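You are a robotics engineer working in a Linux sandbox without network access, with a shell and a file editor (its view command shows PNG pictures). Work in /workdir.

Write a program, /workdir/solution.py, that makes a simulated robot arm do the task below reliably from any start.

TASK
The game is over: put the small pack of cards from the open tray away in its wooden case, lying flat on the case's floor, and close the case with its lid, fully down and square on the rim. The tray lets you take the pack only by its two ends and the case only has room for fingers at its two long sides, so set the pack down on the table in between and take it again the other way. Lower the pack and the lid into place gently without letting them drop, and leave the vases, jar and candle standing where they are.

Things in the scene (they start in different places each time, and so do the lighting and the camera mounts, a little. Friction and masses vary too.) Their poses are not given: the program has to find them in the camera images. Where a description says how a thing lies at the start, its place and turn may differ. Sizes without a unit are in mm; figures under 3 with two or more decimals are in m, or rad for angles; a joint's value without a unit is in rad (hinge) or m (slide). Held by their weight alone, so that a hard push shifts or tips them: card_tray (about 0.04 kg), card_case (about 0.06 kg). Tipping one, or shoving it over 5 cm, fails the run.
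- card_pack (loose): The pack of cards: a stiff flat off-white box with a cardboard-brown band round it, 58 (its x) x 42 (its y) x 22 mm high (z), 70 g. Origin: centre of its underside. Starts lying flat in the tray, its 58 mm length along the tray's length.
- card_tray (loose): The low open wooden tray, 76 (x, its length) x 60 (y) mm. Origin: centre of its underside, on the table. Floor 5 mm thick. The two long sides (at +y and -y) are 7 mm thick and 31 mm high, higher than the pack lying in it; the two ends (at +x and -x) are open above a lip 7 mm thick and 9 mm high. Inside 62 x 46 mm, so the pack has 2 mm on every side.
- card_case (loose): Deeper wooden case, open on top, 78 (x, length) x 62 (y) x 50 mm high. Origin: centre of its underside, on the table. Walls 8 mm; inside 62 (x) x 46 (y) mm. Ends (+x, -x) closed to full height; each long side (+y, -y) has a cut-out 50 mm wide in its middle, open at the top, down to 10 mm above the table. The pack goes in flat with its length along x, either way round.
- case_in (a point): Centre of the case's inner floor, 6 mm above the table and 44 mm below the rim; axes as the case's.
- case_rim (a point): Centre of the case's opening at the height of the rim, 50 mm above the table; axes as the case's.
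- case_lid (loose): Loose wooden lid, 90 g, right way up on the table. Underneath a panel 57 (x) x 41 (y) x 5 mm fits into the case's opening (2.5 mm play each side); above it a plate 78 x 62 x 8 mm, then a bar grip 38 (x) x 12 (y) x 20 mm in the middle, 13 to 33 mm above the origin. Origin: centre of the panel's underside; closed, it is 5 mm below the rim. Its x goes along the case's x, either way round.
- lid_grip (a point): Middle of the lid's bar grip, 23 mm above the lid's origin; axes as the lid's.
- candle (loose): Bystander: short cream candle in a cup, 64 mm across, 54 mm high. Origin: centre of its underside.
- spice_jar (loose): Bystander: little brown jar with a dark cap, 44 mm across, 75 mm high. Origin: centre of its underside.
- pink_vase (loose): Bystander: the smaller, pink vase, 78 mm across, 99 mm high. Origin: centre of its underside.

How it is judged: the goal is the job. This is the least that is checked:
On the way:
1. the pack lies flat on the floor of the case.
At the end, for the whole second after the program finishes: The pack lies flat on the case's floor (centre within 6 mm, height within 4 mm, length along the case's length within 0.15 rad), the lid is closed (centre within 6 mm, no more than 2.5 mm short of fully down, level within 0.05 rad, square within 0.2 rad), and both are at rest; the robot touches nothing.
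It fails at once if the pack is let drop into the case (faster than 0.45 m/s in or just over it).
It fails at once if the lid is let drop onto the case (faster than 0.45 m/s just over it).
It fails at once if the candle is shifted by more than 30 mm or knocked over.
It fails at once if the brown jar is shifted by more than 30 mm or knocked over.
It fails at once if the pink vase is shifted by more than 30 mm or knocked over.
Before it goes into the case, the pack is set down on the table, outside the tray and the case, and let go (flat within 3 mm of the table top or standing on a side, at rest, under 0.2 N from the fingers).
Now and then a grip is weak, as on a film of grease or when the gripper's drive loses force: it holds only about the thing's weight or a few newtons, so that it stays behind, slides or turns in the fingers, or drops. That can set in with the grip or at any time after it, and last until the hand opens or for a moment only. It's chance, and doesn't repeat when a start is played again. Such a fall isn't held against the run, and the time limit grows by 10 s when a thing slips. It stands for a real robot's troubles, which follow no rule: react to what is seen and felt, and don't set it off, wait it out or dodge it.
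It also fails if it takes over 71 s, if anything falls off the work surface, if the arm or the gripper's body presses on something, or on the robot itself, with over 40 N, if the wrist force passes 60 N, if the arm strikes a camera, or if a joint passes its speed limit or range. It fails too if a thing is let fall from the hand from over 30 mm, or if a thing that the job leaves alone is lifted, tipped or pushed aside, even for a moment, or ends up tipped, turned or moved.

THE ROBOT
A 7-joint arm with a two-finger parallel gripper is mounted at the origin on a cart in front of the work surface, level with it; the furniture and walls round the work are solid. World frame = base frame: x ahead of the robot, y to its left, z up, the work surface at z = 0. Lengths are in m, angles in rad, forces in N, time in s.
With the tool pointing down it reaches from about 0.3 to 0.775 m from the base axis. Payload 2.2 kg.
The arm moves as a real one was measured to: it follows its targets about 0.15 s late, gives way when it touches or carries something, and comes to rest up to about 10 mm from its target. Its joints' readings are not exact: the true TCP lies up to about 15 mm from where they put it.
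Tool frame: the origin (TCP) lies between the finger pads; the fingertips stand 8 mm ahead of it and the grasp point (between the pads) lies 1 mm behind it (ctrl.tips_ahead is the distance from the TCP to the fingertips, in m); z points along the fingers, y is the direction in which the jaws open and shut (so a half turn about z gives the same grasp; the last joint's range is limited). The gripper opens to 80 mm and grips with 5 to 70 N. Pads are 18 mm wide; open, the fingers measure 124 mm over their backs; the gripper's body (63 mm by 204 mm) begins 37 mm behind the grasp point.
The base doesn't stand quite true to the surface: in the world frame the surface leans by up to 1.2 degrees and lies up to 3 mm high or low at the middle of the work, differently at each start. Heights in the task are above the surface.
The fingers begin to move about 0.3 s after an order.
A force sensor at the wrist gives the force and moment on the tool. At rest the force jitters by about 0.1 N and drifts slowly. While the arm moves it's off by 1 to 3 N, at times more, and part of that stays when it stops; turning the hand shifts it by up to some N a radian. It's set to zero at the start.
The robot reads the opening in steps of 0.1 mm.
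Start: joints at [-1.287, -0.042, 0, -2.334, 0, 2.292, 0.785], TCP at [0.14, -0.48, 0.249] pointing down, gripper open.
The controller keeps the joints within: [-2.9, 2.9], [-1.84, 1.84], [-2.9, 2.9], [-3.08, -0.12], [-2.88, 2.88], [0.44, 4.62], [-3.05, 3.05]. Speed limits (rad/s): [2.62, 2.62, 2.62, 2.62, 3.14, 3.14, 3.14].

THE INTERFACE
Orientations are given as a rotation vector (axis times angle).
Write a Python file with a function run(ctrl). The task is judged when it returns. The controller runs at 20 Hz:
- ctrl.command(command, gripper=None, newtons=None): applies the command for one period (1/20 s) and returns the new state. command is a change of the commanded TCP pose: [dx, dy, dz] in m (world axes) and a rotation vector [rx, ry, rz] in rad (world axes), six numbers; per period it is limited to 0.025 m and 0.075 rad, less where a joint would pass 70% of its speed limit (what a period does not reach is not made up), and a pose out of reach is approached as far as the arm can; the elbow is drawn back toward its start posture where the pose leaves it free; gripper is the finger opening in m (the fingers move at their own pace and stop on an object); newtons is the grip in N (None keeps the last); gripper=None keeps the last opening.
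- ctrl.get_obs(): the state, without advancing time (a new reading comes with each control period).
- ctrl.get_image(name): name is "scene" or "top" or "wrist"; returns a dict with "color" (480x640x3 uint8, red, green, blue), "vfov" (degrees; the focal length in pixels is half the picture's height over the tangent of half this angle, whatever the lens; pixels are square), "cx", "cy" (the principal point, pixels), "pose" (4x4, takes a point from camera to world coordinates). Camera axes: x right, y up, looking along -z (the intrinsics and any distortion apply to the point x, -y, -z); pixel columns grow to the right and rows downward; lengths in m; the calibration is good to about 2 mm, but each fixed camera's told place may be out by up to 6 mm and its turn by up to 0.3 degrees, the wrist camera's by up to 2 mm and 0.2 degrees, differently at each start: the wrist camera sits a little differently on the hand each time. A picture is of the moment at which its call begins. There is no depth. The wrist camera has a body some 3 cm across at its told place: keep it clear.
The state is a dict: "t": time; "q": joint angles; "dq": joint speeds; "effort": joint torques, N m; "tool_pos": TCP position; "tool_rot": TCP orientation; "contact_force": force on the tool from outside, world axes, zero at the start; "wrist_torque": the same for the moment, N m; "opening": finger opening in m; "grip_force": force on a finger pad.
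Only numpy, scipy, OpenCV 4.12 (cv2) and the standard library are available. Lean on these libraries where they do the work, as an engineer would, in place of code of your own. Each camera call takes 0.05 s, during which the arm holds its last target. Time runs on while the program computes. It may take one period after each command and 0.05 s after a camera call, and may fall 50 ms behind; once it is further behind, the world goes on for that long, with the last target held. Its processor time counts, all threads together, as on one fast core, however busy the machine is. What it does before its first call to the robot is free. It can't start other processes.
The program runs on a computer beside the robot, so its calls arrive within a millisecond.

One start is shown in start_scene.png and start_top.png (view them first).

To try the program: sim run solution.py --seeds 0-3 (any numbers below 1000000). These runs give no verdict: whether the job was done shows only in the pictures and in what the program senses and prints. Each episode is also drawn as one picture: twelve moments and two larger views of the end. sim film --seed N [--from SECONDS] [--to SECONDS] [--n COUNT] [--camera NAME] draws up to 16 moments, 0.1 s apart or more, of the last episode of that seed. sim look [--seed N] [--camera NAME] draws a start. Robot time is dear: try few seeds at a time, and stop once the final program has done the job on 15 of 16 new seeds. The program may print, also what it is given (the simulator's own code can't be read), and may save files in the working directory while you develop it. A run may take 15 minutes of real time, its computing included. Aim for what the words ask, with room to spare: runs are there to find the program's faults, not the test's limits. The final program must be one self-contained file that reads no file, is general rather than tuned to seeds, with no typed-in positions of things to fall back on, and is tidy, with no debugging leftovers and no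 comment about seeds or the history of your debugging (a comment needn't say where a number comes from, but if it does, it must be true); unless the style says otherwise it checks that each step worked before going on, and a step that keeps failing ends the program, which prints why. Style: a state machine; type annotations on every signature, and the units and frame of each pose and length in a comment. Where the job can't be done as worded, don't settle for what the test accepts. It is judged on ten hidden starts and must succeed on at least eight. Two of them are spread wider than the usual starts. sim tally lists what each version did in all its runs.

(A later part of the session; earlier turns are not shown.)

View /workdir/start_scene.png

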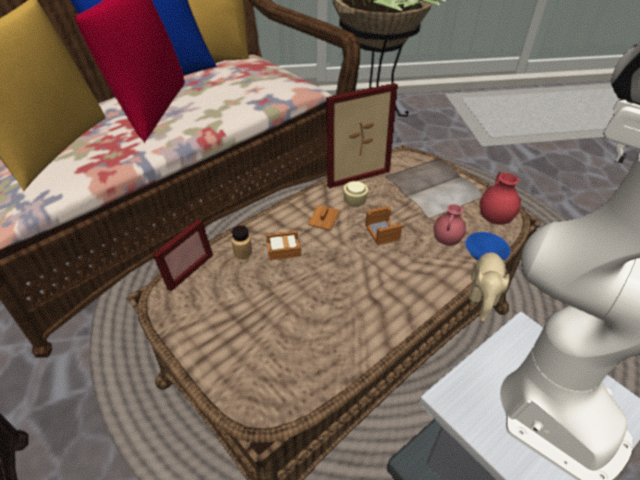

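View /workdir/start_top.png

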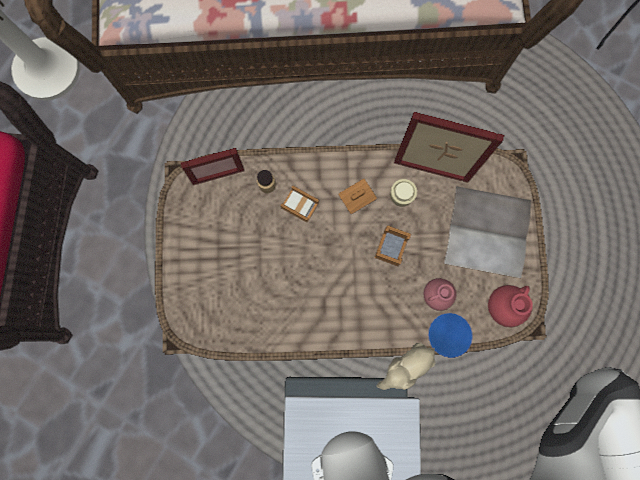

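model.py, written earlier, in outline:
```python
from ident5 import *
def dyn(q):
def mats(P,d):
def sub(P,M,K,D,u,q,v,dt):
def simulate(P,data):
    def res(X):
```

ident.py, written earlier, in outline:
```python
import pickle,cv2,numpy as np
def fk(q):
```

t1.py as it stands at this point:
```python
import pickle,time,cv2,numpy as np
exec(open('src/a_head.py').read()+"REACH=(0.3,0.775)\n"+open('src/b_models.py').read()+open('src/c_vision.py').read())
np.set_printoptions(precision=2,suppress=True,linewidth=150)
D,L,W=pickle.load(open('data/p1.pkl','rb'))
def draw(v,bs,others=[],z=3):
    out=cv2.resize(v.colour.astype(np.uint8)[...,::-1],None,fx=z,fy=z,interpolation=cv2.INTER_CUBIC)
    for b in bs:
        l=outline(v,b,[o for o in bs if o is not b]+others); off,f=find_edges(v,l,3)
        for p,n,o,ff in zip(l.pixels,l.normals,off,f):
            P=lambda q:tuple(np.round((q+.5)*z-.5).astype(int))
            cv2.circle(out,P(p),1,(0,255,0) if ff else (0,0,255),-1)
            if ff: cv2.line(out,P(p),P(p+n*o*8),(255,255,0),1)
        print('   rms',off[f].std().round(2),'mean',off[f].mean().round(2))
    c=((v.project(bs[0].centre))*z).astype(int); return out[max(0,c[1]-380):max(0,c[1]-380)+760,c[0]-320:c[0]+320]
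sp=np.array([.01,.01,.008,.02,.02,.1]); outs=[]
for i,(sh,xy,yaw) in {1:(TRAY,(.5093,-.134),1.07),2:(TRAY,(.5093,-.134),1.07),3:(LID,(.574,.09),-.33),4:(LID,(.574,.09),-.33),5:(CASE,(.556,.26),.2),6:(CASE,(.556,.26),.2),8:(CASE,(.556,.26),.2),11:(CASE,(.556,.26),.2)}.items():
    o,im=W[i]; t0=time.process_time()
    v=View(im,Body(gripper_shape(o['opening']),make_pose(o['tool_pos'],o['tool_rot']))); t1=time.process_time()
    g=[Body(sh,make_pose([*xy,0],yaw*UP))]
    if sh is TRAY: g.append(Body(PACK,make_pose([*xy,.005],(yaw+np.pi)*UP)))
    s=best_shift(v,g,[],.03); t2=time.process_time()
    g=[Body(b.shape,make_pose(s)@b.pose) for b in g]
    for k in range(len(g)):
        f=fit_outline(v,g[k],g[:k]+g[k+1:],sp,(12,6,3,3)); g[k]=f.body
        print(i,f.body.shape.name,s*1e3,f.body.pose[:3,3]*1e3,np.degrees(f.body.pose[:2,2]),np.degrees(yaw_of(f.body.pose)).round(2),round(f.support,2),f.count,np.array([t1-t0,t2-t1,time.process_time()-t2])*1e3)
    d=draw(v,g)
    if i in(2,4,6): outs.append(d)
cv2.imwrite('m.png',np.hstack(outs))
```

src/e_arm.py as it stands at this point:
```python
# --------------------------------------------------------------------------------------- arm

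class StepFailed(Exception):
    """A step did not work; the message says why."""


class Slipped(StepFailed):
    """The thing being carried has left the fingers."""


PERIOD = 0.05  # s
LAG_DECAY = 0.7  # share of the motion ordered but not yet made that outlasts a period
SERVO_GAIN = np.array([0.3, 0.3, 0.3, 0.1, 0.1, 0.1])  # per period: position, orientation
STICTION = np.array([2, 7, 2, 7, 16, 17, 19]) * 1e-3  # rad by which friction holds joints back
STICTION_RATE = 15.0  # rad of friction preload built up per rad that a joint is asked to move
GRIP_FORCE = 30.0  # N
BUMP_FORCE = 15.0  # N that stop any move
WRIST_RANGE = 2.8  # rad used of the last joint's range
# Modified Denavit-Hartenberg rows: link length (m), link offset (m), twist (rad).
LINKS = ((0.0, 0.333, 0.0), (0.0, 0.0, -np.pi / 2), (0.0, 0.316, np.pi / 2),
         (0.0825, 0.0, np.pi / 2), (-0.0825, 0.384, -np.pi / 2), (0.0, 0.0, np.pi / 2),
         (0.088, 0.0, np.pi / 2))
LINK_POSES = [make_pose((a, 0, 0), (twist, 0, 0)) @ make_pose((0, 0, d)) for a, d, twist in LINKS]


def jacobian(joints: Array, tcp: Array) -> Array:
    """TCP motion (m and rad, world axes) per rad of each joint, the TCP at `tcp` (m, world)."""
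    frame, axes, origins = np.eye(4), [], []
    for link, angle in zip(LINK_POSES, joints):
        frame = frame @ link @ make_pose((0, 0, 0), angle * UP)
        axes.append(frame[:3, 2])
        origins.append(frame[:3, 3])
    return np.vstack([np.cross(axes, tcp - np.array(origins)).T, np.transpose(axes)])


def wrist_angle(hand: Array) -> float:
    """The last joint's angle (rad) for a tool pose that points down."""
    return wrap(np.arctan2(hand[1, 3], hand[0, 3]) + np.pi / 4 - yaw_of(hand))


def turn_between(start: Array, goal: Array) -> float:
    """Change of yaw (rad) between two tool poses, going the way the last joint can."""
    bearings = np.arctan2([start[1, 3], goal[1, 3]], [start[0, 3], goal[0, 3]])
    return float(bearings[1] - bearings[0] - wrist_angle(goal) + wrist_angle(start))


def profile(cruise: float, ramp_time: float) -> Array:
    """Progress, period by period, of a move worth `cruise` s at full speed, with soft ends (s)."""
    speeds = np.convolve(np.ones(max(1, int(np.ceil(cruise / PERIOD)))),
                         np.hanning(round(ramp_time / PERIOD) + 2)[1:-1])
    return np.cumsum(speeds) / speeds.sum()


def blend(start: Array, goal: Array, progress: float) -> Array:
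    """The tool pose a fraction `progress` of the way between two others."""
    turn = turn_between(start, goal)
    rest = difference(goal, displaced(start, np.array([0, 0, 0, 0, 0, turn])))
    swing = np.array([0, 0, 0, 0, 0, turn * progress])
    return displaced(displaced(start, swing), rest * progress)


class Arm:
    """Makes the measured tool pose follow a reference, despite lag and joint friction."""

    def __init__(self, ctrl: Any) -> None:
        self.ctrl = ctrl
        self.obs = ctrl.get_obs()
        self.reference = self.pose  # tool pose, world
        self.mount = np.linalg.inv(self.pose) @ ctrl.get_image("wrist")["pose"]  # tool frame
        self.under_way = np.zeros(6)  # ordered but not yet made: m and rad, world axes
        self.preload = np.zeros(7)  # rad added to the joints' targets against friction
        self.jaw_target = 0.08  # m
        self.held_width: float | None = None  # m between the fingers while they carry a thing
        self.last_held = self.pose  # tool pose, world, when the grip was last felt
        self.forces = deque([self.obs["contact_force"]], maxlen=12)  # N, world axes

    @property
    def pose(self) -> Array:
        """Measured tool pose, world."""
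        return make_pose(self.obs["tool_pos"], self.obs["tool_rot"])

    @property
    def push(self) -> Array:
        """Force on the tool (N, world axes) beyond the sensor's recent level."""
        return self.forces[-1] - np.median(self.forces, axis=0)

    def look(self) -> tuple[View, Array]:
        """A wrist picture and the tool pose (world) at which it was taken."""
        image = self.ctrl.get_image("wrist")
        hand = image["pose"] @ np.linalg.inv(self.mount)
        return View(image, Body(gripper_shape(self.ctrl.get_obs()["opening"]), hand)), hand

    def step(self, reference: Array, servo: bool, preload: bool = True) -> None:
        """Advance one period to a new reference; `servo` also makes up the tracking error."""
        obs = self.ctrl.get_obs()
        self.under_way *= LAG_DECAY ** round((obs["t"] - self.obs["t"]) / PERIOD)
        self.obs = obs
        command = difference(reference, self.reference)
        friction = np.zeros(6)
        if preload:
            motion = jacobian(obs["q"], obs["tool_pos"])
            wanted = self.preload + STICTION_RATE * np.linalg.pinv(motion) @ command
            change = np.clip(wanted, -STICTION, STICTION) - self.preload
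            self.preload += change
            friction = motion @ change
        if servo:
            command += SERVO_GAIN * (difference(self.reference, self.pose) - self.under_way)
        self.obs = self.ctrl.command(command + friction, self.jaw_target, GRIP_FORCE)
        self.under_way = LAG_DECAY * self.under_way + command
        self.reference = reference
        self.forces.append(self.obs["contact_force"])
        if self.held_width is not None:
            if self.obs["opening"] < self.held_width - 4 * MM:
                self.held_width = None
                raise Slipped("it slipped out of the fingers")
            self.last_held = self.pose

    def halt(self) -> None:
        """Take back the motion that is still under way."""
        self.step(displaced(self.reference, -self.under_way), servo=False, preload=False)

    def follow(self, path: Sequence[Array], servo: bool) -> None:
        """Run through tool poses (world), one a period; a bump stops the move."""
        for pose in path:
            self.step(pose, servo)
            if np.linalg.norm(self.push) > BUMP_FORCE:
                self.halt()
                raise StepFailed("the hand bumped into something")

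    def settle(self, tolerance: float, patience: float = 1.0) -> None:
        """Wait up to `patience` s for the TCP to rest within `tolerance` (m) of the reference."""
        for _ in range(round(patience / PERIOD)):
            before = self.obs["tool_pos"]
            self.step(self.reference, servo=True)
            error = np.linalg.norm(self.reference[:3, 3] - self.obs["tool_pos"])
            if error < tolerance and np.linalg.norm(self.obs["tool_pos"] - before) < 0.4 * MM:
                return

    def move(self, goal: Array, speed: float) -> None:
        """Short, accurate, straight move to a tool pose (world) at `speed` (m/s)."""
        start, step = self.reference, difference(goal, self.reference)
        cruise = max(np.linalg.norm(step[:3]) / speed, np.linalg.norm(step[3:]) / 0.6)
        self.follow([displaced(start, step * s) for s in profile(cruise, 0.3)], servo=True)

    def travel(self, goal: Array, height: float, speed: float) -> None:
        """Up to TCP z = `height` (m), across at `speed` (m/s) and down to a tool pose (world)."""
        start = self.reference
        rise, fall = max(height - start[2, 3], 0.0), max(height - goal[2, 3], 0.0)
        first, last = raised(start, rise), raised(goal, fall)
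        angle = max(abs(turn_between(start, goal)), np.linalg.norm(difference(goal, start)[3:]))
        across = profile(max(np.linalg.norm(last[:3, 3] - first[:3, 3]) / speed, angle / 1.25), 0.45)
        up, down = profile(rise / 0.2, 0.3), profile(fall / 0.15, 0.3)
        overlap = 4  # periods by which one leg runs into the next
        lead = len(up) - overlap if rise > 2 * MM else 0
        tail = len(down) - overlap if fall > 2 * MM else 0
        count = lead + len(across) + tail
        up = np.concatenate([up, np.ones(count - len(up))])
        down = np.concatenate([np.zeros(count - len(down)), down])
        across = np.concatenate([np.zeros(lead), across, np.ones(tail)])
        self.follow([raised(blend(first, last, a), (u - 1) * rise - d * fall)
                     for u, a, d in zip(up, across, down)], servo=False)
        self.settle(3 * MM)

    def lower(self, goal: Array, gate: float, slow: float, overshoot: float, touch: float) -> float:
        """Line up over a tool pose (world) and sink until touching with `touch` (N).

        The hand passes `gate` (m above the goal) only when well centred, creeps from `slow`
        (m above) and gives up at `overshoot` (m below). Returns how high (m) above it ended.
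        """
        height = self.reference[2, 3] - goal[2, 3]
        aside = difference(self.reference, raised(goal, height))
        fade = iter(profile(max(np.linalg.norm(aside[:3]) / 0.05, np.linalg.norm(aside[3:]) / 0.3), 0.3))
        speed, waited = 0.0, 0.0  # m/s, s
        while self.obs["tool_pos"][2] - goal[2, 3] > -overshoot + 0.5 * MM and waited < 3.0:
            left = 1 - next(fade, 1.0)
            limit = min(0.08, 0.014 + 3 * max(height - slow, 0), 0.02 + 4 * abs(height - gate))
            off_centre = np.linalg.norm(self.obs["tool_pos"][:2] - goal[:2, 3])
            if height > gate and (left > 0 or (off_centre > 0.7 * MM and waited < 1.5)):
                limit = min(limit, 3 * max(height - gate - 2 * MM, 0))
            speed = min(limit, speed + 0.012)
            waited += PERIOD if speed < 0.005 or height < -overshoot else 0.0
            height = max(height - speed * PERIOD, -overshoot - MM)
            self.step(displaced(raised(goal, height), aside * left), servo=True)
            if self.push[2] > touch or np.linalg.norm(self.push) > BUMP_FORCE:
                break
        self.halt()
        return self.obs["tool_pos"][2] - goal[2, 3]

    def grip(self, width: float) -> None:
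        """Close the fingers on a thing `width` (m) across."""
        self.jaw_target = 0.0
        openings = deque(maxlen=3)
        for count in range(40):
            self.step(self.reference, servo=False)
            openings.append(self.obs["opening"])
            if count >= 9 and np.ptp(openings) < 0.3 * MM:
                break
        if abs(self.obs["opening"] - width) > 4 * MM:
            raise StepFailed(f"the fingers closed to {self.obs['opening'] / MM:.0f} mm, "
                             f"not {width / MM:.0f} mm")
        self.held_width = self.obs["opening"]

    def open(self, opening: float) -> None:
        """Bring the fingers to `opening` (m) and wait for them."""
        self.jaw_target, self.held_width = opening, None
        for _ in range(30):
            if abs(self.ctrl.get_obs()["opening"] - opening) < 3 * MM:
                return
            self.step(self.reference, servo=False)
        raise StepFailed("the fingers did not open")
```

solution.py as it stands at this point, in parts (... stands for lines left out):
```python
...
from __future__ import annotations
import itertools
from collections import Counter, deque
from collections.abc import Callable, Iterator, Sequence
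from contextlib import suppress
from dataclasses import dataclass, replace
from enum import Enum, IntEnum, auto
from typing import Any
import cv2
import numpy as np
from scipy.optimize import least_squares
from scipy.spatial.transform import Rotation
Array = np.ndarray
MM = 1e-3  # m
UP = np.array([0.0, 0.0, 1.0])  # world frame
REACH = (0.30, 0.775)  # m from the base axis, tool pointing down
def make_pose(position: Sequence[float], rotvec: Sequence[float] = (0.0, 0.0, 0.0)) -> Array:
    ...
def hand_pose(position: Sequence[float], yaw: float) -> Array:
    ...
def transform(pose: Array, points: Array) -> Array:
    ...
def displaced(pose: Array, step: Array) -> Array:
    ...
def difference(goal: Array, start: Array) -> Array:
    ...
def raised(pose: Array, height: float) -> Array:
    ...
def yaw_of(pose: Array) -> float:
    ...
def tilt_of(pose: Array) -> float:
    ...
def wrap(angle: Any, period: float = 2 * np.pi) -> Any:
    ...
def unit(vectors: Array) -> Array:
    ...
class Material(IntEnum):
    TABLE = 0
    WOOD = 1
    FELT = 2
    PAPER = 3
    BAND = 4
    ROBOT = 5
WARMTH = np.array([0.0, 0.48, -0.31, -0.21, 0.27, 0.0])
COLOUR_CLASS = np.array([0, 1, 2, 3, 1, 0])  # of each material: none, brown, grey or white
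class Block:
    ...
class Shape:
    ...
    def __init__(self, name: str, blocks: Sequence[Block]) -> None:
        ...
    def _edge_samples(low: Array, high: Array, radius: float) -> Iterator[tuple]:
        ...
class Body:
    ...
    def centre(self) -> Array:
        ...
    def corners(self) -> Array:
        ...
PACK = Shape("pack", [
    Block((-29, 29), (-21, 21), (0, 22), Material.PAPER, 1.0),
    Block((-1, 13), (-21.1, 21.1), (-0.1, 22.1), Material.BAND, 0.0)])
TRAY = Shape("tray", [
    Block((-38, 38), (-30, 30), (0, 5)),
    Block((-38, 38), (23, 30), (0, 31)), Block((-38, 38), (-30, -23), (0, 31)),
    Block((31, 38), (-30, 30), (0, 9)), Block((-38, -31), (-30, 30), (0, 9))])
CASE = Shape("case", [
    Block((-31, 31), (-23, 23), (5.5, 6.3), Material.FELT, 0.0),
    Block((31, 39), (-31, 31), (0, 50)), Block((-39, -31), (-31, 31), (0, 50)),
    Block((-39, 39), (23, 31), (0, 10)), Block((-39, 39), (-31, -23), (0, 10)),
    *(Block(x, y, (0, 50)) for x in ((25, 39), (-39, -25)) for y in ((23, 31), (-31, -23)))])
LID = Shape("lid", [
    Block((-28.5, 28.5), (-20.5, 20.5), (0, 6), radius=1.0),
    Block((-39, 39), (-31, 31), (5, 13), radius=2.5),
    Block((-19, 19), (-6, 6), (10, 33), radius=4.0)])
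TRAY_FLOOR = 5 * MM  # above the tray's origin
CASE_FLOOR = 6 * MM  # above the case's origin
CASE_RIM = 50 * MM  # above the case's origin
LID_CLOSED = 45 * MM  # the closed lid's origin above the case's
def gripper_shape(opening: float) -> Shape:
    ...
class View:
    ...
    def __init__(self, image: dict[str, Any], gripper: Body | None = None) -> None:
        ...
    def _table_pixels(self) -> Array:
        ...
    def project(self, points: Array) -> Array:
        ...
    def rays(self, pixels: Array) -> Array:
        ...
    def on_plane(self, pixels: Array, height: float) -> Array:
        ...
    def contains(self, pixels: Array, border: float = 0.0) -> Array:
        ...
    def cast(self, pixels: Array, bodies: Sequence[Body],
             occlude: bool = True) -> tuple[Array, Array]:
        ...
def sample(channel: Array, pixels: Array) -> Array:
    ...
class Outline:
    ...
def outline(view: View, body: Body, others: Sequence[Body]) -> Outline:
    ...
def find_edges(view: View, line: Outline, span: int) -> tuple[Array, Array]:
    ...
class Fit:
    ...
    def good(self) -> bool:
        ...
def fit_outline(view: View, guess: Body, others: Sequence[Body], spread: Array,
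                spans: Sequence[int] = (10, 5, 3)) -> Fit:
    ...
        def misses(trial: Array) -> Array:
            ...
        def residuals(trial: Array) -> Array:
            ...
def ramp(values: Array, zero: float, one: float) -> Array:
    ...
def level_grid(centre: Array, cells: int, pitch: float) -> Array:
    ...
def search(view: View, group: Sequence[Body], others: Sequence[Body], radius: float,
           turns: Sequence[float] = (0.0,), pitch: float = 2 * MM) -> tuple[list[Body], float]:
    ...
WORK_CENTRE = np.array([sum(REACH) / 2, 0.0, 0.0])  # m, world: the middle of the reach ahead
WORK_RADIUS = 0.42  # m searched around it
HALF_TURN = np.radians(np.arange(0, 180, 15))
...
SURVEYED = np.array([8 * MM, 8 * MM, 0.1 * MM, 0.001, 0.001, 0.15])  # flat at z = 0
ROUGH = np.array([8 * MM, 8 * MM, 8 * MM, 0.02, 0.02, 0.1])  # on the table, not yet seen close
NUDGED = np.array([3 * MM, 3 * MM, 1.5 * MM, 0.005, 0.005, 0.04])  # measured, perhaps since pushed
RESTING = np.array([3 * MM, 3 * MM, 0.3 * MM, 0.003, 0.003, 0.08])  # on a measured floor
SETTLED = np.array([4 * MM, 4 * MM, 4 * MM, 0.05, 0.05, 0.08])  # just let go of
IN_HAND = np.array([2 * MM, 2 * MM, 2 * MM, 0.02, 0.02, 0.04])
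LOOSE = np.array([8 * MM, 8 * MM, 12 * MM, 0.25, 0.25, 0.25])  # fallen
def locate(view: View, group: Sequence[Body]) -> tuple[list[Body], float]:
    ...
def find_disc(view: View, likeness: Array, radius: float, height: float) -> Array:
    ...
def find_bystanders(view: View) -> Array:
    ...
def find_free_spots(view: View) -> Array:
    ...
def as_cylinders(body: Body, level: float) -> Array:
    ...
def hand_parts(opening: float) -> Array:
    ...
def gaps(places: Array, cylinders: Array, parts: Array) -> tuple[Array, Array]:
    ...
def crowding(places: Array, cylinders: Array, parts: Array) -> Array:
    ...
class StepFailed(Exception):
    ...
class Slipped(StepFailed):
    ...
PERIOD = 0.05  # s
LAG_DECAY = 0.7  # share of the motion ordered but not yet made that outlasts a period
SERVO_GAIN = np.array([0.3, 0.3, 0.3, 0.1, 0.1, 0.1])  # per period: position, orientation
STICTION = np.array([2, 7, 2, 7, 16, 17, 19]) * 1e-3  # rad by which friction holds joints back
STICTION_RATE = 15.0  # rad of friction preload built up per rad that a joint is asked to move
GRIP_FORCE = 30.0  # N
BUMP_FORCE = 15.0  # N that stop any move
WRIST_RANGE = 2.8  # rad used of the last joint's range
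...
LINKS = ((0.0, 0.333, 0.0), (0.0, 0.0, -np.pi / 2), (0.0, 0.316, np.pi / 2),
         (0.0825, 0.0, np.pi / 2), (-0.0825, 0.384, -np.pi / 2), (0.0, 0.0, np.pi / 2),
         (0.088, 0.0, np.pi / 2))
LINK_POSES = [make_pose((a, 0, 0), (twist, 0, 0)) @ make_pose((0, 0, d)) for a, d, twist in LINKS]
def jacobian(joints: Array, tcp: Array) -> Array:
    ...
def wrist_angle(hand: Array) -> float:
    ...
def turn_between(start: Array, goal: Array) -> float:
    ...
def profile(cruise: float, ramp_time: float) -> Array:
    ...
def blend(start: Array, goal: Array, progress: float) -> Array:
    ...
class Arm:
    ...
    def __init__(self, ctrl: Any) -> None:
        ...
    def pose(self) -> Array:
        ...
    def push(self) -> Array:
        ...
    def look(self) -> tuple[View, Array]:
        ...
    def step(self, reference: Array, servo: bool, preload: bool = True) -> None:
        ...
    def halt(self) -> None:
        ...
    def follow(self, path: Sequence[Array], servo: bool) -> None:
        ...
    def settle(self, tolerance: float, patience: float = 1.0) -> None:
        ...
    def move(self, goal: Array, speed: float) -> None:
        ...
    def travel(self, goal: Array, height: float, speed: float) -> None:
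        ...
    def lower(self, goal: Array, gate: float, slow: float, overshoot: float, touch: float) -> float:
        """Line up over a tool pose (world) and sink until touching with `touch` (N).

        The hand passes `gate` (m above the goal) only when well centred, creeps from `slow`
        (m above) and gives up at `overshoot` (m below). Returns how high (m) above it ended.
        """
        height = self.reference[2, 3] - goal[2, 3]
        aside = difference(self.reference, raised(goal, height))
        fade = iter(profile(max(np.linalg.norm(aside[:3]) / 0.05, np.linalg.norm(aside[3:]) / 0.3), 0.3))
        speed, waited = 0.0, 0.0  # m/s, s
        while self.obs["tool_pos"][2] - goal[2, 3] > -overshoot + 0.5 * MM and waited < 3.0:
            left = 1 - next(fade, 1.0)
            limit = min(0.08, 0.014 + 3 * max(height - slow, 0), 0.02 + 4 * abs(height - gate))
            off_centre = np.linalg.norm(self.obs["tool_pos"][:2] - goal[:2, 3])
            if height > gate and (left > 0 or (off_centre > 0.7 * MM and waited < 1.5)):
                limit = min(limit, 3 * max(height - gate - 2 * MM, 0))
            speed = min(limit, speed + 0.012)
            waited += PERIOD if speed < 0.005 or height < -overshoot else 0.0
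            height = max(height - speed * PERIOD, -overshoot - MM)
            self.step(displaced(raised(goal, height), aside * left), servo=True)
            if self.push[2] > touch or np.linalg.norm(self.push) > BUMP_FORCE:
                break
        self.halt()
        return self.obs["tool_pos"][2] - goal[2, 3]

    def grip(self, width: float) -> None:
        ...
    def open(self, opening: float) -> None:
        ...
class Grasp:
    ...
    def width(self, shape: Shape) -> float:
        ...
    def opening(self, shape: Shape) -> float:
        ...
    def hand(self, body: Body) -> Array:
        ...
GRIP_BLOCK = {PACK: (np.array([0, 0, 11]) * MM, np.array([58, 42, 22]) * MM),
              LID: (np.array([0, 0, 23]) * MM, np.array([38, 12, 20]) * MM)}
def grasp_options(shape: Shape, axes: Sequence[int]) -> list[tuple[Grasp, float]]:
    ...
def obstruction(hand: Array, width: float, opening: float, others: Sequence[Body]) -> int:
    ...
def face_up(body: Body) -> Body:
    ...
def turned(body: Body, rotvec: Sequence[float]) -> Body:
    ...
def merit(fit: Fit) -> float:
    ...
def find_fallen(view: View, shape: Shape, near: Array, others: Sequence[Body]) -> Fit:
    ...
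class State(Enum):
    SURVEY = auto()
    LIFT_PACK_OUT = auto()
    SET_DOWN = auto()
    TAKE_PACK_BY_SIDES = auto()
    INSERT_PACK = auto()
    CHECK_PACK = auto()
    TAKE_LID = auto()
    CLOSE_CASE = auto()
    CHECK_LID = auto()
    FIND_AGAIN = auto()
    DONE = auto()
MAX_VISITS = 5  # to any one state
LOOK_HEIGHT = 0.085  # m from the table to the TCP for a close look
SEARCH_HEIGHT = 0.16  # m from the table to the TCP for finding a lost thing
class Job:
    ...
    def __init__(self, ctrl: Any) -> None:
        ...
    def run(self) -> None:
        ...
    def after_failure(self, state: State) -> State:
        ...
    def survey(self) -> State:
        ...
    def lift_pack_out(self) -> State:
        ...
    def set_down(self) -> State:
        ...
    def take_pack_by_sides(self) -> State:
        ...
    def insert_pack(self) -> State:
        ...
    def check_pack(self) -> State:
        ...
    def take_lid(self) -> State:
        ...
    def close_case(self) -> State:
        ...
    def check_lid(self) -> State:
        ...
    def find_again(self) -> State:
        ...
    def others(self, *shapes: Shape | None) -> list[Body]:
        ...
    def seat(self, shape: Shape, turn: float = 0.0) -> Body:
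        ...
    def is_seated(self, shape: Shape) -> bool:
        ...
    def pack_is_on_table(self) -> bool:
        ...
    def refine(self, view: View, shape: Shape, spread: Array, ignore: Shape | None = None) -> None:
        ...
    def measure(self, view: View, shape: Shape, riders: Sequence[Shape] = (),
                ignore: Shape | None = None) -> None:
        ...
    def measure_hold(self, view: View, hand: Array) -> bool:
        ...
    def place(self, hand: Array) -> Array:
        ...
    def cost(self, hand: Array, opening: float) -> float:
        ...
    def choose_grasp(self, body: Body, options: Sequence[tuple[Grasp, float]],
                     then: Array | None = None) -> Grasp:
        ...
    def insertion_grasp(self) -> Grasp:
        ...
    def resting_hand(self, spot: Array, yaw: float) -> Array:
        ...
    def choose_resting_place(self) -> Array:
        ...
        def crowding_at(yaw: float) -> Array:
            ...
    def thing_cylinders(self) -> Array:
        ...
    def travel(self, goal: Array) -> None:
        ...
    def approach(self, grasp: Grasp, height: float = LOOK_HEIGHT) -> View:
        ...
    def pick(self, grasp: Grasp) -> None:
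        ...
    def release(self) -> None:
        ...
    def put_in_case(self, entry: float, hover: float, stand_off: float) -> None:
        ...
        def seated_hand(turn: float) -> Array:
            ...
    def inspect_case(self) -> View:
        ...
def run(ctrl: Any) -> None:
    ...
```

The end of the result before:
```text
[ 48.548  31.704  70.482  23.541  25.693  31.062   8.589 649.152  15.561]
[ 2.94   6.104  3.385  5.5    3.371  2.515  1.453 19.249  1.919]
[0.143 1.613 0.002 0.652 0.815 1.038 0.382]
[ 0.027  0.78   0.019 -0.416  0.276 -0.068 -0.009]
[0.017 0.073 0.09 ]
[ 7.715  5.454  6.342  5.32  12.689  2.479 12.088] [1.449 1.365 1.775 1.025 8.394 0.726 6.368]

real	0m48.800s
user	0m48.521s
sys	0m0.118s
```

```bash
cd /workdir; cat > mock3.py <<'E'
import model,numpy as np,sys
from model import FK,Q0,dyn,mats,sub
from multiprocessing import Pool
PP=np.load('P.npy')
class Plant:
    def __init__(s,rng,q0):
        s.P=PP.copy()[None];s.P[0,18:25]=np.array([.25,1.6,.15,.65,.8,1.04,.38])*rng.uniform(.8,1.2,7);s.P[0,25:32]*=rng.uniform(0,1.3)
        s.qc=q0.copy();s.q=q0.copy()[None];s.v=0*s.q;s.T0=FK(q0)[0];s.t=0;s.buf=[q0.copy()]*8;s.L=[];s.ns=None
    def get_obs(s):
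        T=FK(s.q[0])[0];return dict(t=s.t,q=s.q[0].copy(),tool_pos=T[:3,3],tool_rot=model.Rotation.from_matrix(T[:3,:3]).as_rotvec(),contact_force=np.zeros(3),opening=.08,grip_force=30.)
    def get_image(s,n): return dict(pose=np.eye(4))
    def idle(s,n):
        for _ in range(n): s.adv(s.qc)
    def adv(s,x):
        M,K,D=mats(s.P,dyn(s.q[0]))
        for k in range(4):
            s.buf=s.buf[-7:]+[s.qc+(x-s.qc)*(k+1)/4];s.q,s.v=sub(s.P,M,K,D,s.buf[-7][None],s.q,s.v,.0125)
        s.qc=x;s.t+=.05
    def command(s,c,g=None,n=None):
        s.T0=model.displaced(s.T0,c);x=s.qc;J=FK(x)[1];x=x+.04*(np.eye(7)-np.linalg.pinv(J)@J)[:,2]*(-x[2])
        T,J=FK(x);s.adv(x+np.linalg.pinv(J)@model.difference(s.T0,T));o=s.get_obs();s.L.append(o);return o
def trial(src,seed,plot=False):
    ns={};exec(open('src/a_head.py').read()+"View=Body=None\n"+src,ns);hp,raised,mp=ns['hand_pose'],ns['raised'],ns['make_pose']
    rng=np.random.default_rng(seed);p=np.r_[rng.uniform(.42,.66),rng.uniform(-.2,.3),0];yaw=rng.uniform(-.5,.5)+np.pi*(seed%4==0)*.9
    s=p+[rng.uniform(-.1,0),rng.choice([-.13,.13]),.06];q=Q0.copy();q[0]=0;q[6]-=yaw
    for _ in range(30):
        T,J=FK(q);q=q+.5*np.linalg.pinv(J)@model.difference(hp(s,yaw),T);q[2]*=.5
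    c=Plant(rng,q);a=ns['Arm'](c);out=[];off=lambda k:mp(np.r_[rng.normal(0,k,3)],[0,0,0])
    def lat(n,goal,below):
        P=np.array([l['tool_pos']-goal[:3,3] for l in c.L[n:]]);return np.hypot(*P[P[:,2]<below,:2].T).max(initial=0)*1e3
    def jit(g,k): return off(k)@g@mp([0,0,0],rng.normal(0,[.01,.01,.02]))
    g=hp(p+[0,0,.023],yaw);a.travel(raised(g,.062),.11,.28);c.idle(3);g=jit(g,.002)
    n=len(c.L);a.lower(g,.044,.003,0,3);out+=[lat(n,g,.045),(len(c.L)-n)*.05]
    for _ in range(10): a.step(a.reference,False)
    h=a.pose;n=len(c.L);a.move(raised(a.reference,.03),.06);out+=[lat(n,h,.026)]
    g=hp(s+[0,0,-.035],yaw+.4);a.travel(raised(g,.06),.11,.4);c.idle(3);g=jit(g,.003)
    n=len(c.L);r=a.lower(g,-1,-.003,0,5)
    for _ in range(10): a.step(a.reference,False)
    out+=[np.linalg.norm((a.pose-g)[:2,3])*1e3,abs((a.pose-g)[2,3])*1e3,np.degrees(np.linalg.norm(model.difference(a.pose,g)[3:])),(len(c.L)-n-10)*.05]
    a.move(raised(a.reference,.03),.06)
    g=hp(p+[0,0,.071],yaw);a.travel(raised(g,ns.get('LH',.019))@mp([-ns.get('SO',.014),0,0]),.11,.28);c.idle(3);g=jit(g,.001)
    n=len(c.L);a.lower(g,.005,.003,0,3);out+=[lat(n,g,.0055),(len(c.L)-n)*.05]
    return c.L if plot else out
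def bench(variants,N=24):
    print('%-40s'%'','ins  t | lift | pickxy z rot t | lid t   (mean / max)')
    with Pool(4) as p:
        for k,src in variants.items():
            R=np.array(p.starmap(trial,[(src,s) for s in range(N)]));f=lambda r:' '.join('%4.1f'%x for x in r);print('%-40s'%k,f(R.mean(0)),' / ',f(R.max(0)),flush=True)
E
cat > b1.py <<'E'
from mock3 import *
S=open('src/e_arm.py').read()
KFF=S.replace("""wanted = self.preload + STICTION_RATE * np.linalg.pinv(motion) @ command
            change = np.clip(wanted, -STICTION, STICTION) - self.preload
            self.preload += change
            friction = motion @ change""","""wanted = self.preload + np.linalg.pinv(motion) @ command / PLAY
            change = np.clip(wanted, -1, 1) - self.preload
            self.preload += change
            fl=jacobian(obs['q'],obs['tool_pos']-0.09*self.pose[:3,2])
            K=np.diag([45,32,60,24,28,31,9])+fl.T@np.diag([650]*3+[15]*3)@fl
            friction = motion @ np.linalg.solve(K,FR*change)""")+"\nPLAY=.001\nFR=np.array([.2,1.45,.1,.6,.7,.95,.35])\n"
V={'base':S,'noFF':S+'\nSTICTION=STICTION*0','bigFF':S+'\nSTICTION=np.array([2,13,2,10,20,25,22])*1e-3','K':KFF,'K play3':KFF+'PLAY=.003',
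'K g.2':KFF+'SERVO_GAIN=np.array([.2]*3+[.1]*3)','K g.45':KFF+'SERVO_GAIN=np.array([.45]*3+[.2]*3)','K lag.76':KFF+'LAG_DECAY=.76','K lag.76 g.45':KFF+'LAG_DECAY=.76;SERVO_GAIN=np.array([.45]*3+[.2]*3)'}
bench(V)
E
time OMP_NUM_THREADS=1 python3 b1.py
```

```text
                                         ins  t | lift | pickxy z rot t | lid t   (mean / max)
base                                      3.0  2.9  3.0  2.2  0.8  0.4  1.5  2.8  3.0  /   7.0  3.9  4.4  4.9  2.7  1.0  1.8  6.2  3.6
noFF                                      3.3  2.7  9.0  1.9  0.5  0.3  1.5  3.0  2.8  /   5.5  3.9  9.9  3.1  1.4  0.6  1.8  4.1  3.5
bigFF                                     4.0  3.2  2.9  3.1  1.2  0.5  1.4  5.5  2.8  /   7.4  4.0  4.8  7.6  4.1  1.3  1.8 14.3  3.8
K                                         2.1  2.8  1.5  1.7  0.6  0.3  1.6  1.8  2.4  /   2.9  3.8  2.3  4.5  1.0  0.6  1.8  3.9  3.6
K play3                                   2.1  2.8  1.6  1.7  0.6  0.3  1.6  1.9  2.6  /   2.4  3.2  2.5  4.6  1.2  0.9  1.8  4.0  3.8
K g.2                                     1.9  3.0  1.6  1.9  0.5  0.3  1.6  1.2  1.8  /   2.0  3.5  2.4  3.6  1.2  0.6  1.9  2.4  3.0
K g.45                                    3.1  3.2  1.3  1.0  0.6  0.2  1.5  3.0  2.8  /   4.8  4.0  2.6  2.1  1.7  0.5  1.7  5.2  3.4
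K lag.76                                  1.7  2.9  1.3  0.8  0.4  0.3  1.8  1.5  2.2  /   2.0  3.5  2.1  1.2  0.8  0.5  2.0  2.7  3.7
K lag.76 g.45                             2.1  2.9  1.6  0.8  0.4  0.2  1.7  2.0  2.6  /   3.2  3.9  2.3  1.3  1.0  0.7  2.1  3.6  3.4

real	1m5.346s
user	4m12.475s
sys	0m0.223s
```

```bash
cd /workdir; cat > b2.py <<'E'
from mock3 import *
exec(open('b1.py').read().split("V={")[0])
VF=KFF.replace("friction = motion @ np.linalg.solve(K,FR*change)","""D=np.diag([3,6,3.4,5.5,3.4,2.5,1.45])+fl.T@np.diag([19]*3+[1.9]*3)@fl
            v=np.linalg.pinv(motion)@command/PERIOD
            off=np.linalg.solve(K,FR*self.preload+VIS*D@v)-VIS*T0*v
            friction=motion@(off-getattr(self,'off',0)); self.off=off""")+"VIS=1;T0=.1\n"
slow=lambda s:s.replace("min(0.08, 0.014 + 3 * max(height - slow, 0), 0.02 + 4 * abs(height - gate))","min(0.08 if gate<0 else 0.032, 0.014 + 3 * max(height - slow, 0))")
G=lambda a,b,l:'SERVO_GAIN=np.array([%g]*3+[%g]*3);LAG_DECAY=%g\n'%(a,b,l)
V={'K .2 .78':KFF+G(.2,.1,.78),'K .3 .8':KFF+G(.3,.1,.8),'K slow .25 .78':slow(KFF)+G(.25,.1,.78),'VF .25 .76':VF+G(.25,.1,.76),'VF .25 .8':VF+G(.25,.1,.8),'VF slow .25 .78':slow(VF)+G(.25,.1,.78),'VF slow .18 .78':slow(VF)+G(.18,.1,.78),'VF slow .25 .05 .78':slow(VF)+G(.25,.05,.78),'VF slow .25 .2 .78':slow(VF)+G(.25,.2,.78)}
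if __name__=='__main__': bench(V)
E
time OMP_NUM_THREADS=1 python3 b2.py
cat > b3.py <<'E'
from b2 import *
from ident import plot
S=[]
for sd in (1,2,3):
    L=trial(V['VF slow .25 .78'],sd,True);t=np.array([l['t'] for l in L]);P=np.array([l['tool_pos'] for l in L])
    t=np.linspace(0,14,280);P=np.vstack([P,np.tile(P[-1],(280,1))])[:280]
    i=np.argmin(P[:110,2]);S+=[([P[:,2]-.07],.06),([P[:,0]-P[i,0],P[:,1]-P[i,1]],.005)]
plot(S,'m.png',t)
E
python3 b3.py
```

View /workdir/m.png

```text
                                         ins  t | lift | pickxy z rot t | lid t   (mean / max)
K .2 .78                                  1.6  3.4  1.2  0.4  0.3  0.3  2.0  1.3  2.0  /   1.9  3.8  1.9  0.8  0.6  0.5  2.2  2.3  2.5
K .3 .8                                   1.6  3.2  1.7  0.4  0.3  0.3  2.1  1.3  2.2  /   2.2  3.7  2.9  0.9  0.6  0.5  2.4  3.0  2.9
K slow .25 .78                            1.4  3.9  2.5  0.5  0.2  0.3  1.9  1.3  2.0  /   1.7  4.4  3.6  0.9  0.4  0.5  2.1  2.6  2.6
VF .25 .76                                1.4  3.0  1.6  0.3  0.3  0.3  1.8  1.3  1.9  /   1.6  3.2  2.4  0.8  0.6  0.6  2.1  2.5  2.8
VF .25 .8                                 1.2  3.2  2.3  0.3  0.3  0.3  2.1  1.0  2.2  /   1.5  3.4  3.2  0.8  0.7  0.6  2.3  1.6  2.6
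VF slow .25 .78                           0.9  3.5  1.5  0.3  0.1  0.3  1.9  1.0  2.1  /   1.3  3.8  2.2  0.7  0.3  0.7  2.1  1.9  2.7
VF slow .18 .78                           0.7  3.6  1.4  0.3  0.2  0.3  2.0  1.0  2.1  /   1.1  4.2  2.2  0.6  0.3  0.7  2.1  2.0  2.6
VF slow .25 .05 .78                       0.9  3.5  1.5  0.3  0.1  0.4  1.9  1.2  2.0  /   1.3  3.8  2.1  0.6  0.4  0.8  2.1  2.3  2.4
VF slow .25 .2 .78                        0.9  3.5  1.5  0.3  0.2  0.2  1.9  1.0  2.0  /   1.4  4.0  2.4  0.7  0.5  0.5  2.1  1.7  2.5

real	1m9.299s
user	4m30.667s
sys	0m0.199s
```

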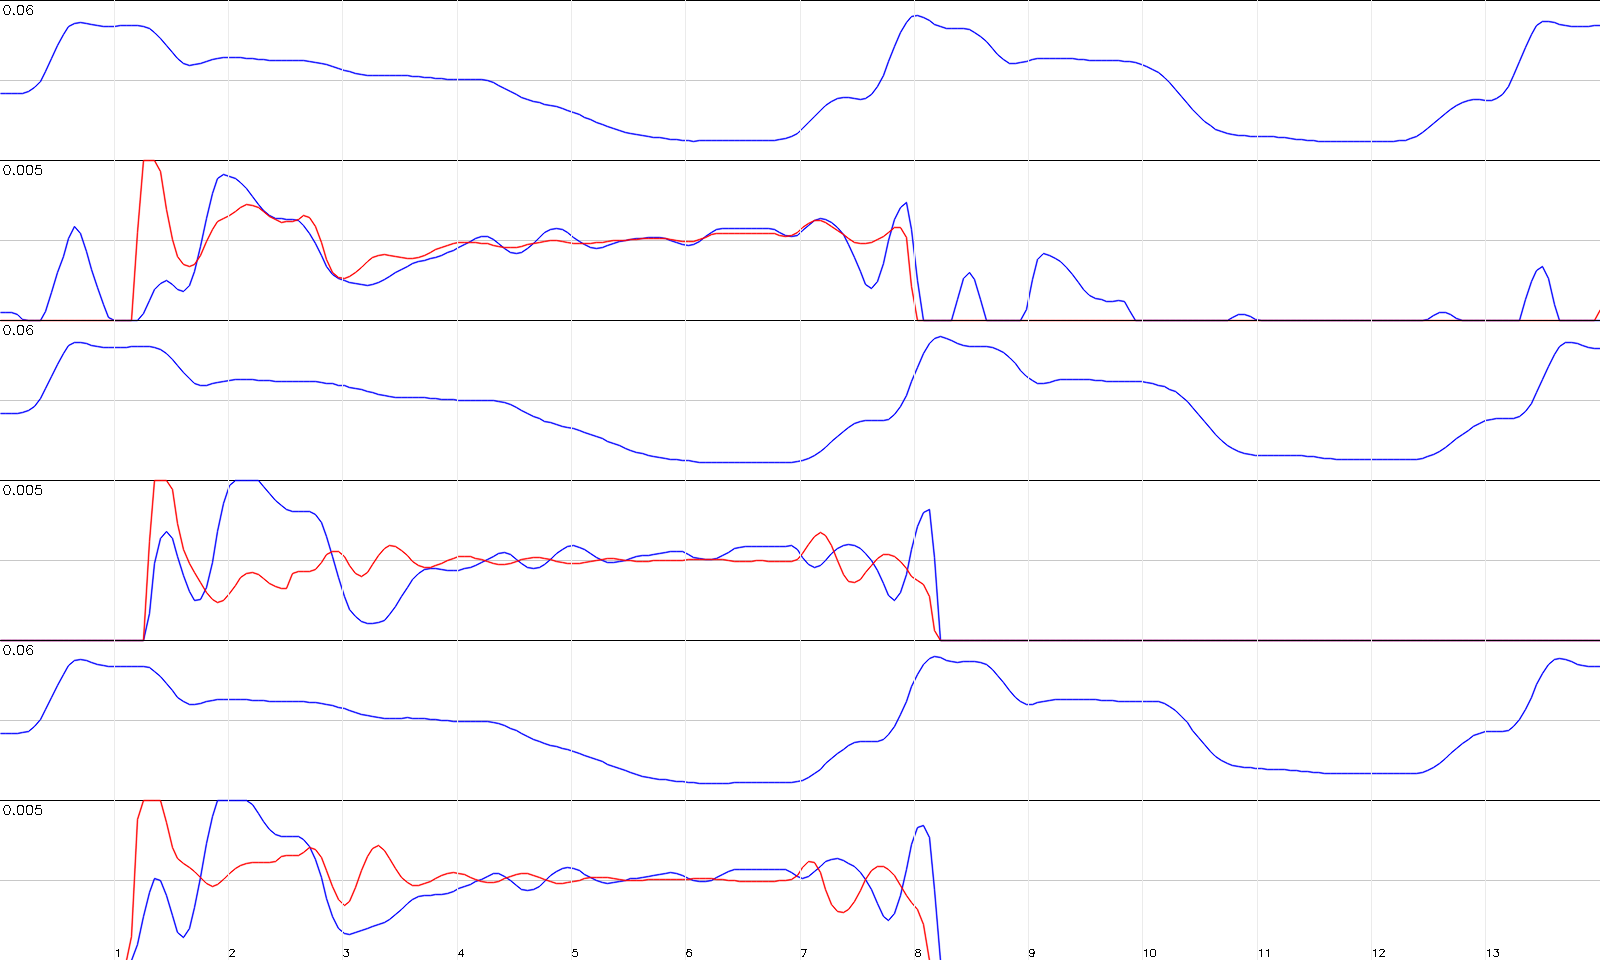

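```bash
cd /workdir; python3 - <<'E'
s=open('src/e_arm.py').read()
a=s.index("LAG_DECAY ="); b=s.index("GRIP_FORCE =")
s=s[:a]+'''STEP_LIMITS = (0.024, 0.072)  # m and rad that may be ordered in a period
LAG_DECAY = 0.78  # share of the motion ordered but not yet made that outlasts a period
SERVO_GAIN = np.array([0.2, 0.2, 0.2, 0.13, 0.13, 0.13])  # per period: position, orientation
# The arm acts as springs and dampers in its joints and at its flange, with dry friction in the
# joints. The figures are rounded from a fit to its recorded motion.
JOINT_STIFFNESS = np.diag([45, 32, 60, 24, 28, 31, 9])  # N m/rad
FLANGE_STIFFNESS = np.diag([650] * 3 + [15] * 3)  # N/m, N m/rad
JOINT_DAMPING = np.diag([3, 6, 3.4, 5.5, 3.4, 2.5, 1.45])  # N m s/rad
FLANGE_DAMPING = np.diag([19] * 3 + [1.9] * 3)  # N s/m, N m s/rad
FRICTION = np.array([0.2, 1.45, 0.1, 0.6, 0.7, 0.95, 0.35])  # N m
REVERSAL = 0.001  # rad of a joint's motion over which its friction builds up
EVEN_LAG = 0.1  # s of damping lag left in, the same for every joint
FLANGE_SETBACK = 0.09  # m behind the TCP at which the flange's spring acts
'''+s[b:]
s=s.replace('''def jacobian(joints: Array, tcp: Array) -> Array:
    """TCP motion (m and rad, world axes) per rad of each joint, the TCP at `tcp` (m, world)."""''','''def jacobians(joints: Array, points: Sequence[Array]) -> list[Array]:
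    """For points on the hand (m, world), their motion (m and rad, world axes) per joint rad."""''')
s=s.replace("return np.vstack([np.cross(axes, tcp - np.array(origins)).T, np.transpose(axes)])","return [np.hstack([np.cross(axes, point - np.array(origins)), axes]).T for point in points]")
s=s.replace('''        self.preload = np.zeros(7)  # rad added to the joints' targets against friction
''','''        self.owed = np.zeros(6)  # what the step limits held back: m and rad, world axes
        self.direction = np.zeros(7)  # of each joint's last motion, -1 to 1
        self.lead = np.zeros(7)  # rad by which the joints' targets lead the reference
''')
a=s.index("    def step("); b=s.index("        self.reference = reference")
s=s[:a]+'''    def feed_forward(self, motion: Array) -> Array:
        """Extra order that overcomes friction and damping for a motion (m and rad, world axes)."""
        tcp = self.obs["tool_pos"]
        tool, flange = jacobians(self.obs["q"], [tcp, tcp - FLANGE_SETBACK * self.pose[:3, 2]])
        speeds = np.linalg.pinv(tool) @ motion / PERIOD  # rad/s
        self.direction = np.clip(self.direction + speeds * PERIOD / REVERSAL, -1, 1)
        stiffness = JOINT_STIFFNESS + flange.T @ FLANGE_STIFFNESS @ flange
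        damping = JOINT_DAMPING + flange.T @ FLANGE_DAMPING @ flange
        lead = np.linalg.solve(stiffness, FRICTION * self.direction + damping @ speeds)
        lead -= EVEN_LAG * speeds
        change, self.lead = lead - self.lead, lead
        return tool @ change

    def step(self, reference: Array, servo: bool, assist: bool = True) -> None:
        """Advance one period to a new reference tool pose (world).

        `servo` makes up tracking error, and `assist` adds the feed-forward.
        """
        obs = self.ctrl.get_obs()
        self.under_way *= LAG_DECAY ** round((obs["t"] - self.obs["t"]) / PERIOD)
        self.obs = obs
        motion = difference(reference, self.reference)
        self.owed += self.feed_forward(motion if assist else np.zeros(6))
        if servo:
            motion += SERVO_GAIN * (difference(self.reference, self.pose) - self.under_way)
        self.owed += motion
        order = self.owed / max(1.0, *np.linalg.norm(self.owed.reshape(2, 3), axis=1) / STEP_LIMITS)
        self.owed -= order
        self.obs = self.ctrl.command(order, self.jaw_target, GRIP_FORCE)
        self.under_way = LAG_DECAY * self.under_way + motion
'''+s[b:]
s=s.replace("servo=False, preload=False","servo=False, assist=False")
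s=s.replace('''        angle = max(abs(turn_between(start, goal)), np.linalg.norm(difference(goal, start)[3:]))
        across = profile(max(np.linalg.norm(last[:3, 3] - first[:3, 3]) / speed, angle / 1.25), 0.45)
''','''        angle = max(abs(turn_between(start, goal)), np.linalg.norm(difference(goal, start)[3:]),
                    0.7 * abs(wrist_angle(goal) - wrist_angle(start)))
        across = profile(max(np.linalg.norm(last[:3, 3] - first[:3, 3]) / speed, angle / 1.2), 0.5)
''')
a=s.index("    def lower("); b=s.index("    def grip(")
s=s[:a]+'''    def lower(self, goal: Array, speed: float, overshoot: float, touch: float,
              gate: float | None = None) -> float:
        """Line up over a tool pose (world) and sink at `speed` (m/s), creeping at the end.

        Stops on a push of `touch` (N), or else `overshoot` (m) below the goal. The height `gate`
        (m above the goal) is passed only when well centred. Returns the final height (m) above it.
        """
        height = self.reference[2, 3] - goal[2, 3]
        aside = difference(self.reference, raised(goal, height))
        lining_up = iter(profile(max(np.linalg.norm(aside[:3]) / 0.04,
                                     np.linalg.norm(aside[3:]) / 0.3), 0.3))
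        rate, patience = 0.0, 40  # m/s; periods that may be spent waiting
        while self.obs["tool_pos"][2] - goal[2, 3] > 0.5 * MM - overshoot and patience > -20:
            progress = next(lining_up, 1.0)
            limit = min(speed, CREEP + 2.5 * max(height + overshoot - CREEP_DISTANCE * (overshoot > 0) , 0))
            off_centre = np.linalg.norm(self.obs["tool_pos"][:2] - goal[:2, 3])
            if gate is not None and height > gate - MM and patience > 0:
                if progress < 1.0:
                    limit = min(limit, HOLD)
                elif off_centre > 0.8 * MM and height < gate + WINDOW:
                    limit, patience = SLOW, patience - 1
            if height < -overshoot:
                patience = min(patience, 0) - 1
            rate = min(limit, rate + 0.2 * speed)
            height = max(height - rate * PERIOD, -overshoot - MM)
            self.step(displaced(raised(goal, height), aside * (1 - progress)), servo=True)
            if self.push[2] > touch or np.linalg.norm(self.push) > BUMP_FORCE:
                break
        self.halt()
        return self.obs["tool_pos"][2] - goal[2, 3]

'''+s[b:]
s=s.replace("max(height + overshoot - CREEP_DISTANCE * (overshoot > 0) , 0)","max(height - min(overshoot, 5 * MM), 0)")
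open('src/e_arm.py','w').write(s)
m=open('mock3.py').read()
m=m.replace("a.lower(g,.044,.003,0,3)","a.lower(g,ns['VI'],0.001,3,.044)").replace("a.lower(g,-1,-.003,0,5)","a.lower(g,.07,0,5)").replace("a.lower(g,.005,.003,0,3)","a.lower(g,ns['VL'],.001,3,.005)")
open('mock3.py','w').write(m)
E
cat > b4.py <<'E'
from mock3 import *
S=open('src/e_arm.py').read()+"\nCREEP=.014;HOLD=.004;WINDOW=.008;SLOW=.003;VI=.028;VL=.018\n"
bench({k:S+k for k in ['pass','HOLD=.012','LH=.025','LH=.025;HOLD=.012','SLOW=.006','WINDOW=.004','VI=.022;VL=.014','SO=.008','REVERSAL=.002','REVERSAL=.0005']},32)
E
time OMP_NUM_THREADS=1 python3 b4.py
```

```text
                                         ins  t | lift | pickxy z rot t | lid t   (mean / max)
pass                                      1.0  4.1  1.5  0.4  0.2  0.2  2.1  0.7  2.6  /   2.4  4.8  2.2  0.6  0.3  0.5  2.2  1.4  3.7
HOLD=.012                                 0.8  4.0  1.5  0.4  0.2  0.2  2.1  1.0  2.4  /   2.0  4.5  2.2  0.6  0.3  0.5  2.2  2.0  3.0
LH=.025                                   1.0  4.1  1.5  0.4  0.2  0.2  2.1  0.5  2.7  /   2.4  4.8  2.2  0.6  0.3  0.5  2.2  0.9  3.6
LH=.025;HOLD=.012                         0.8  4.0  1.5  0.4  0.2  0.2  2.1  0.6  2.5  /   2.0  4.5  2.2  0.6  0.3  0.5  2.2  1.3  3.7
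SLOW=.006                                 1.0  3.8  1.5  0.4  0.1  0.2  2.1  0.7  2.4  /   2.4  4.3  2.2  0.6  0.3  0.5  2.2  1.4  3.0
WINDOW=.004                               1.2  3.9  1.5  0.4  0.2  0.2  2.1  0.6  2.3  /   2.4  4.6  2.2  0.6  0.3  0.5  2.2  1.0  3.1
VI=.022;VL=.014                           0.8  4.5  1.5  0.4  0.2  0.2  2.1  0.4  2.7  /   1.6  5.2  2.4  0.5  0.3  0.5  2.2  0.8  3.8
SO=.008                                   1.0  4.1  1.5  0.4  0.2  0.2  2.1  0.8  2.4  /   2.4  4.8  2.2  0.6  0.3  0.5  2.2  1.2  3.5
REVERSAL=.002                             1.0  4.1  1.2  0.4  0.1  0.2  2.1  0.9  2.5  /   1.9  4.5  1.8  0.7  0.3  0.5  2.2  1.4  3.2
REVERSAL=.0005                            1.0  4.1  1.7  0.4  0.1  0.2  2.1  0.7  2.5  /   2.1  4.8  2.5  0.7  0.3  0.6  2.2  1.4  3.1

real	1m48.749s
user	7m5.210s
sys	0m0.203s
```

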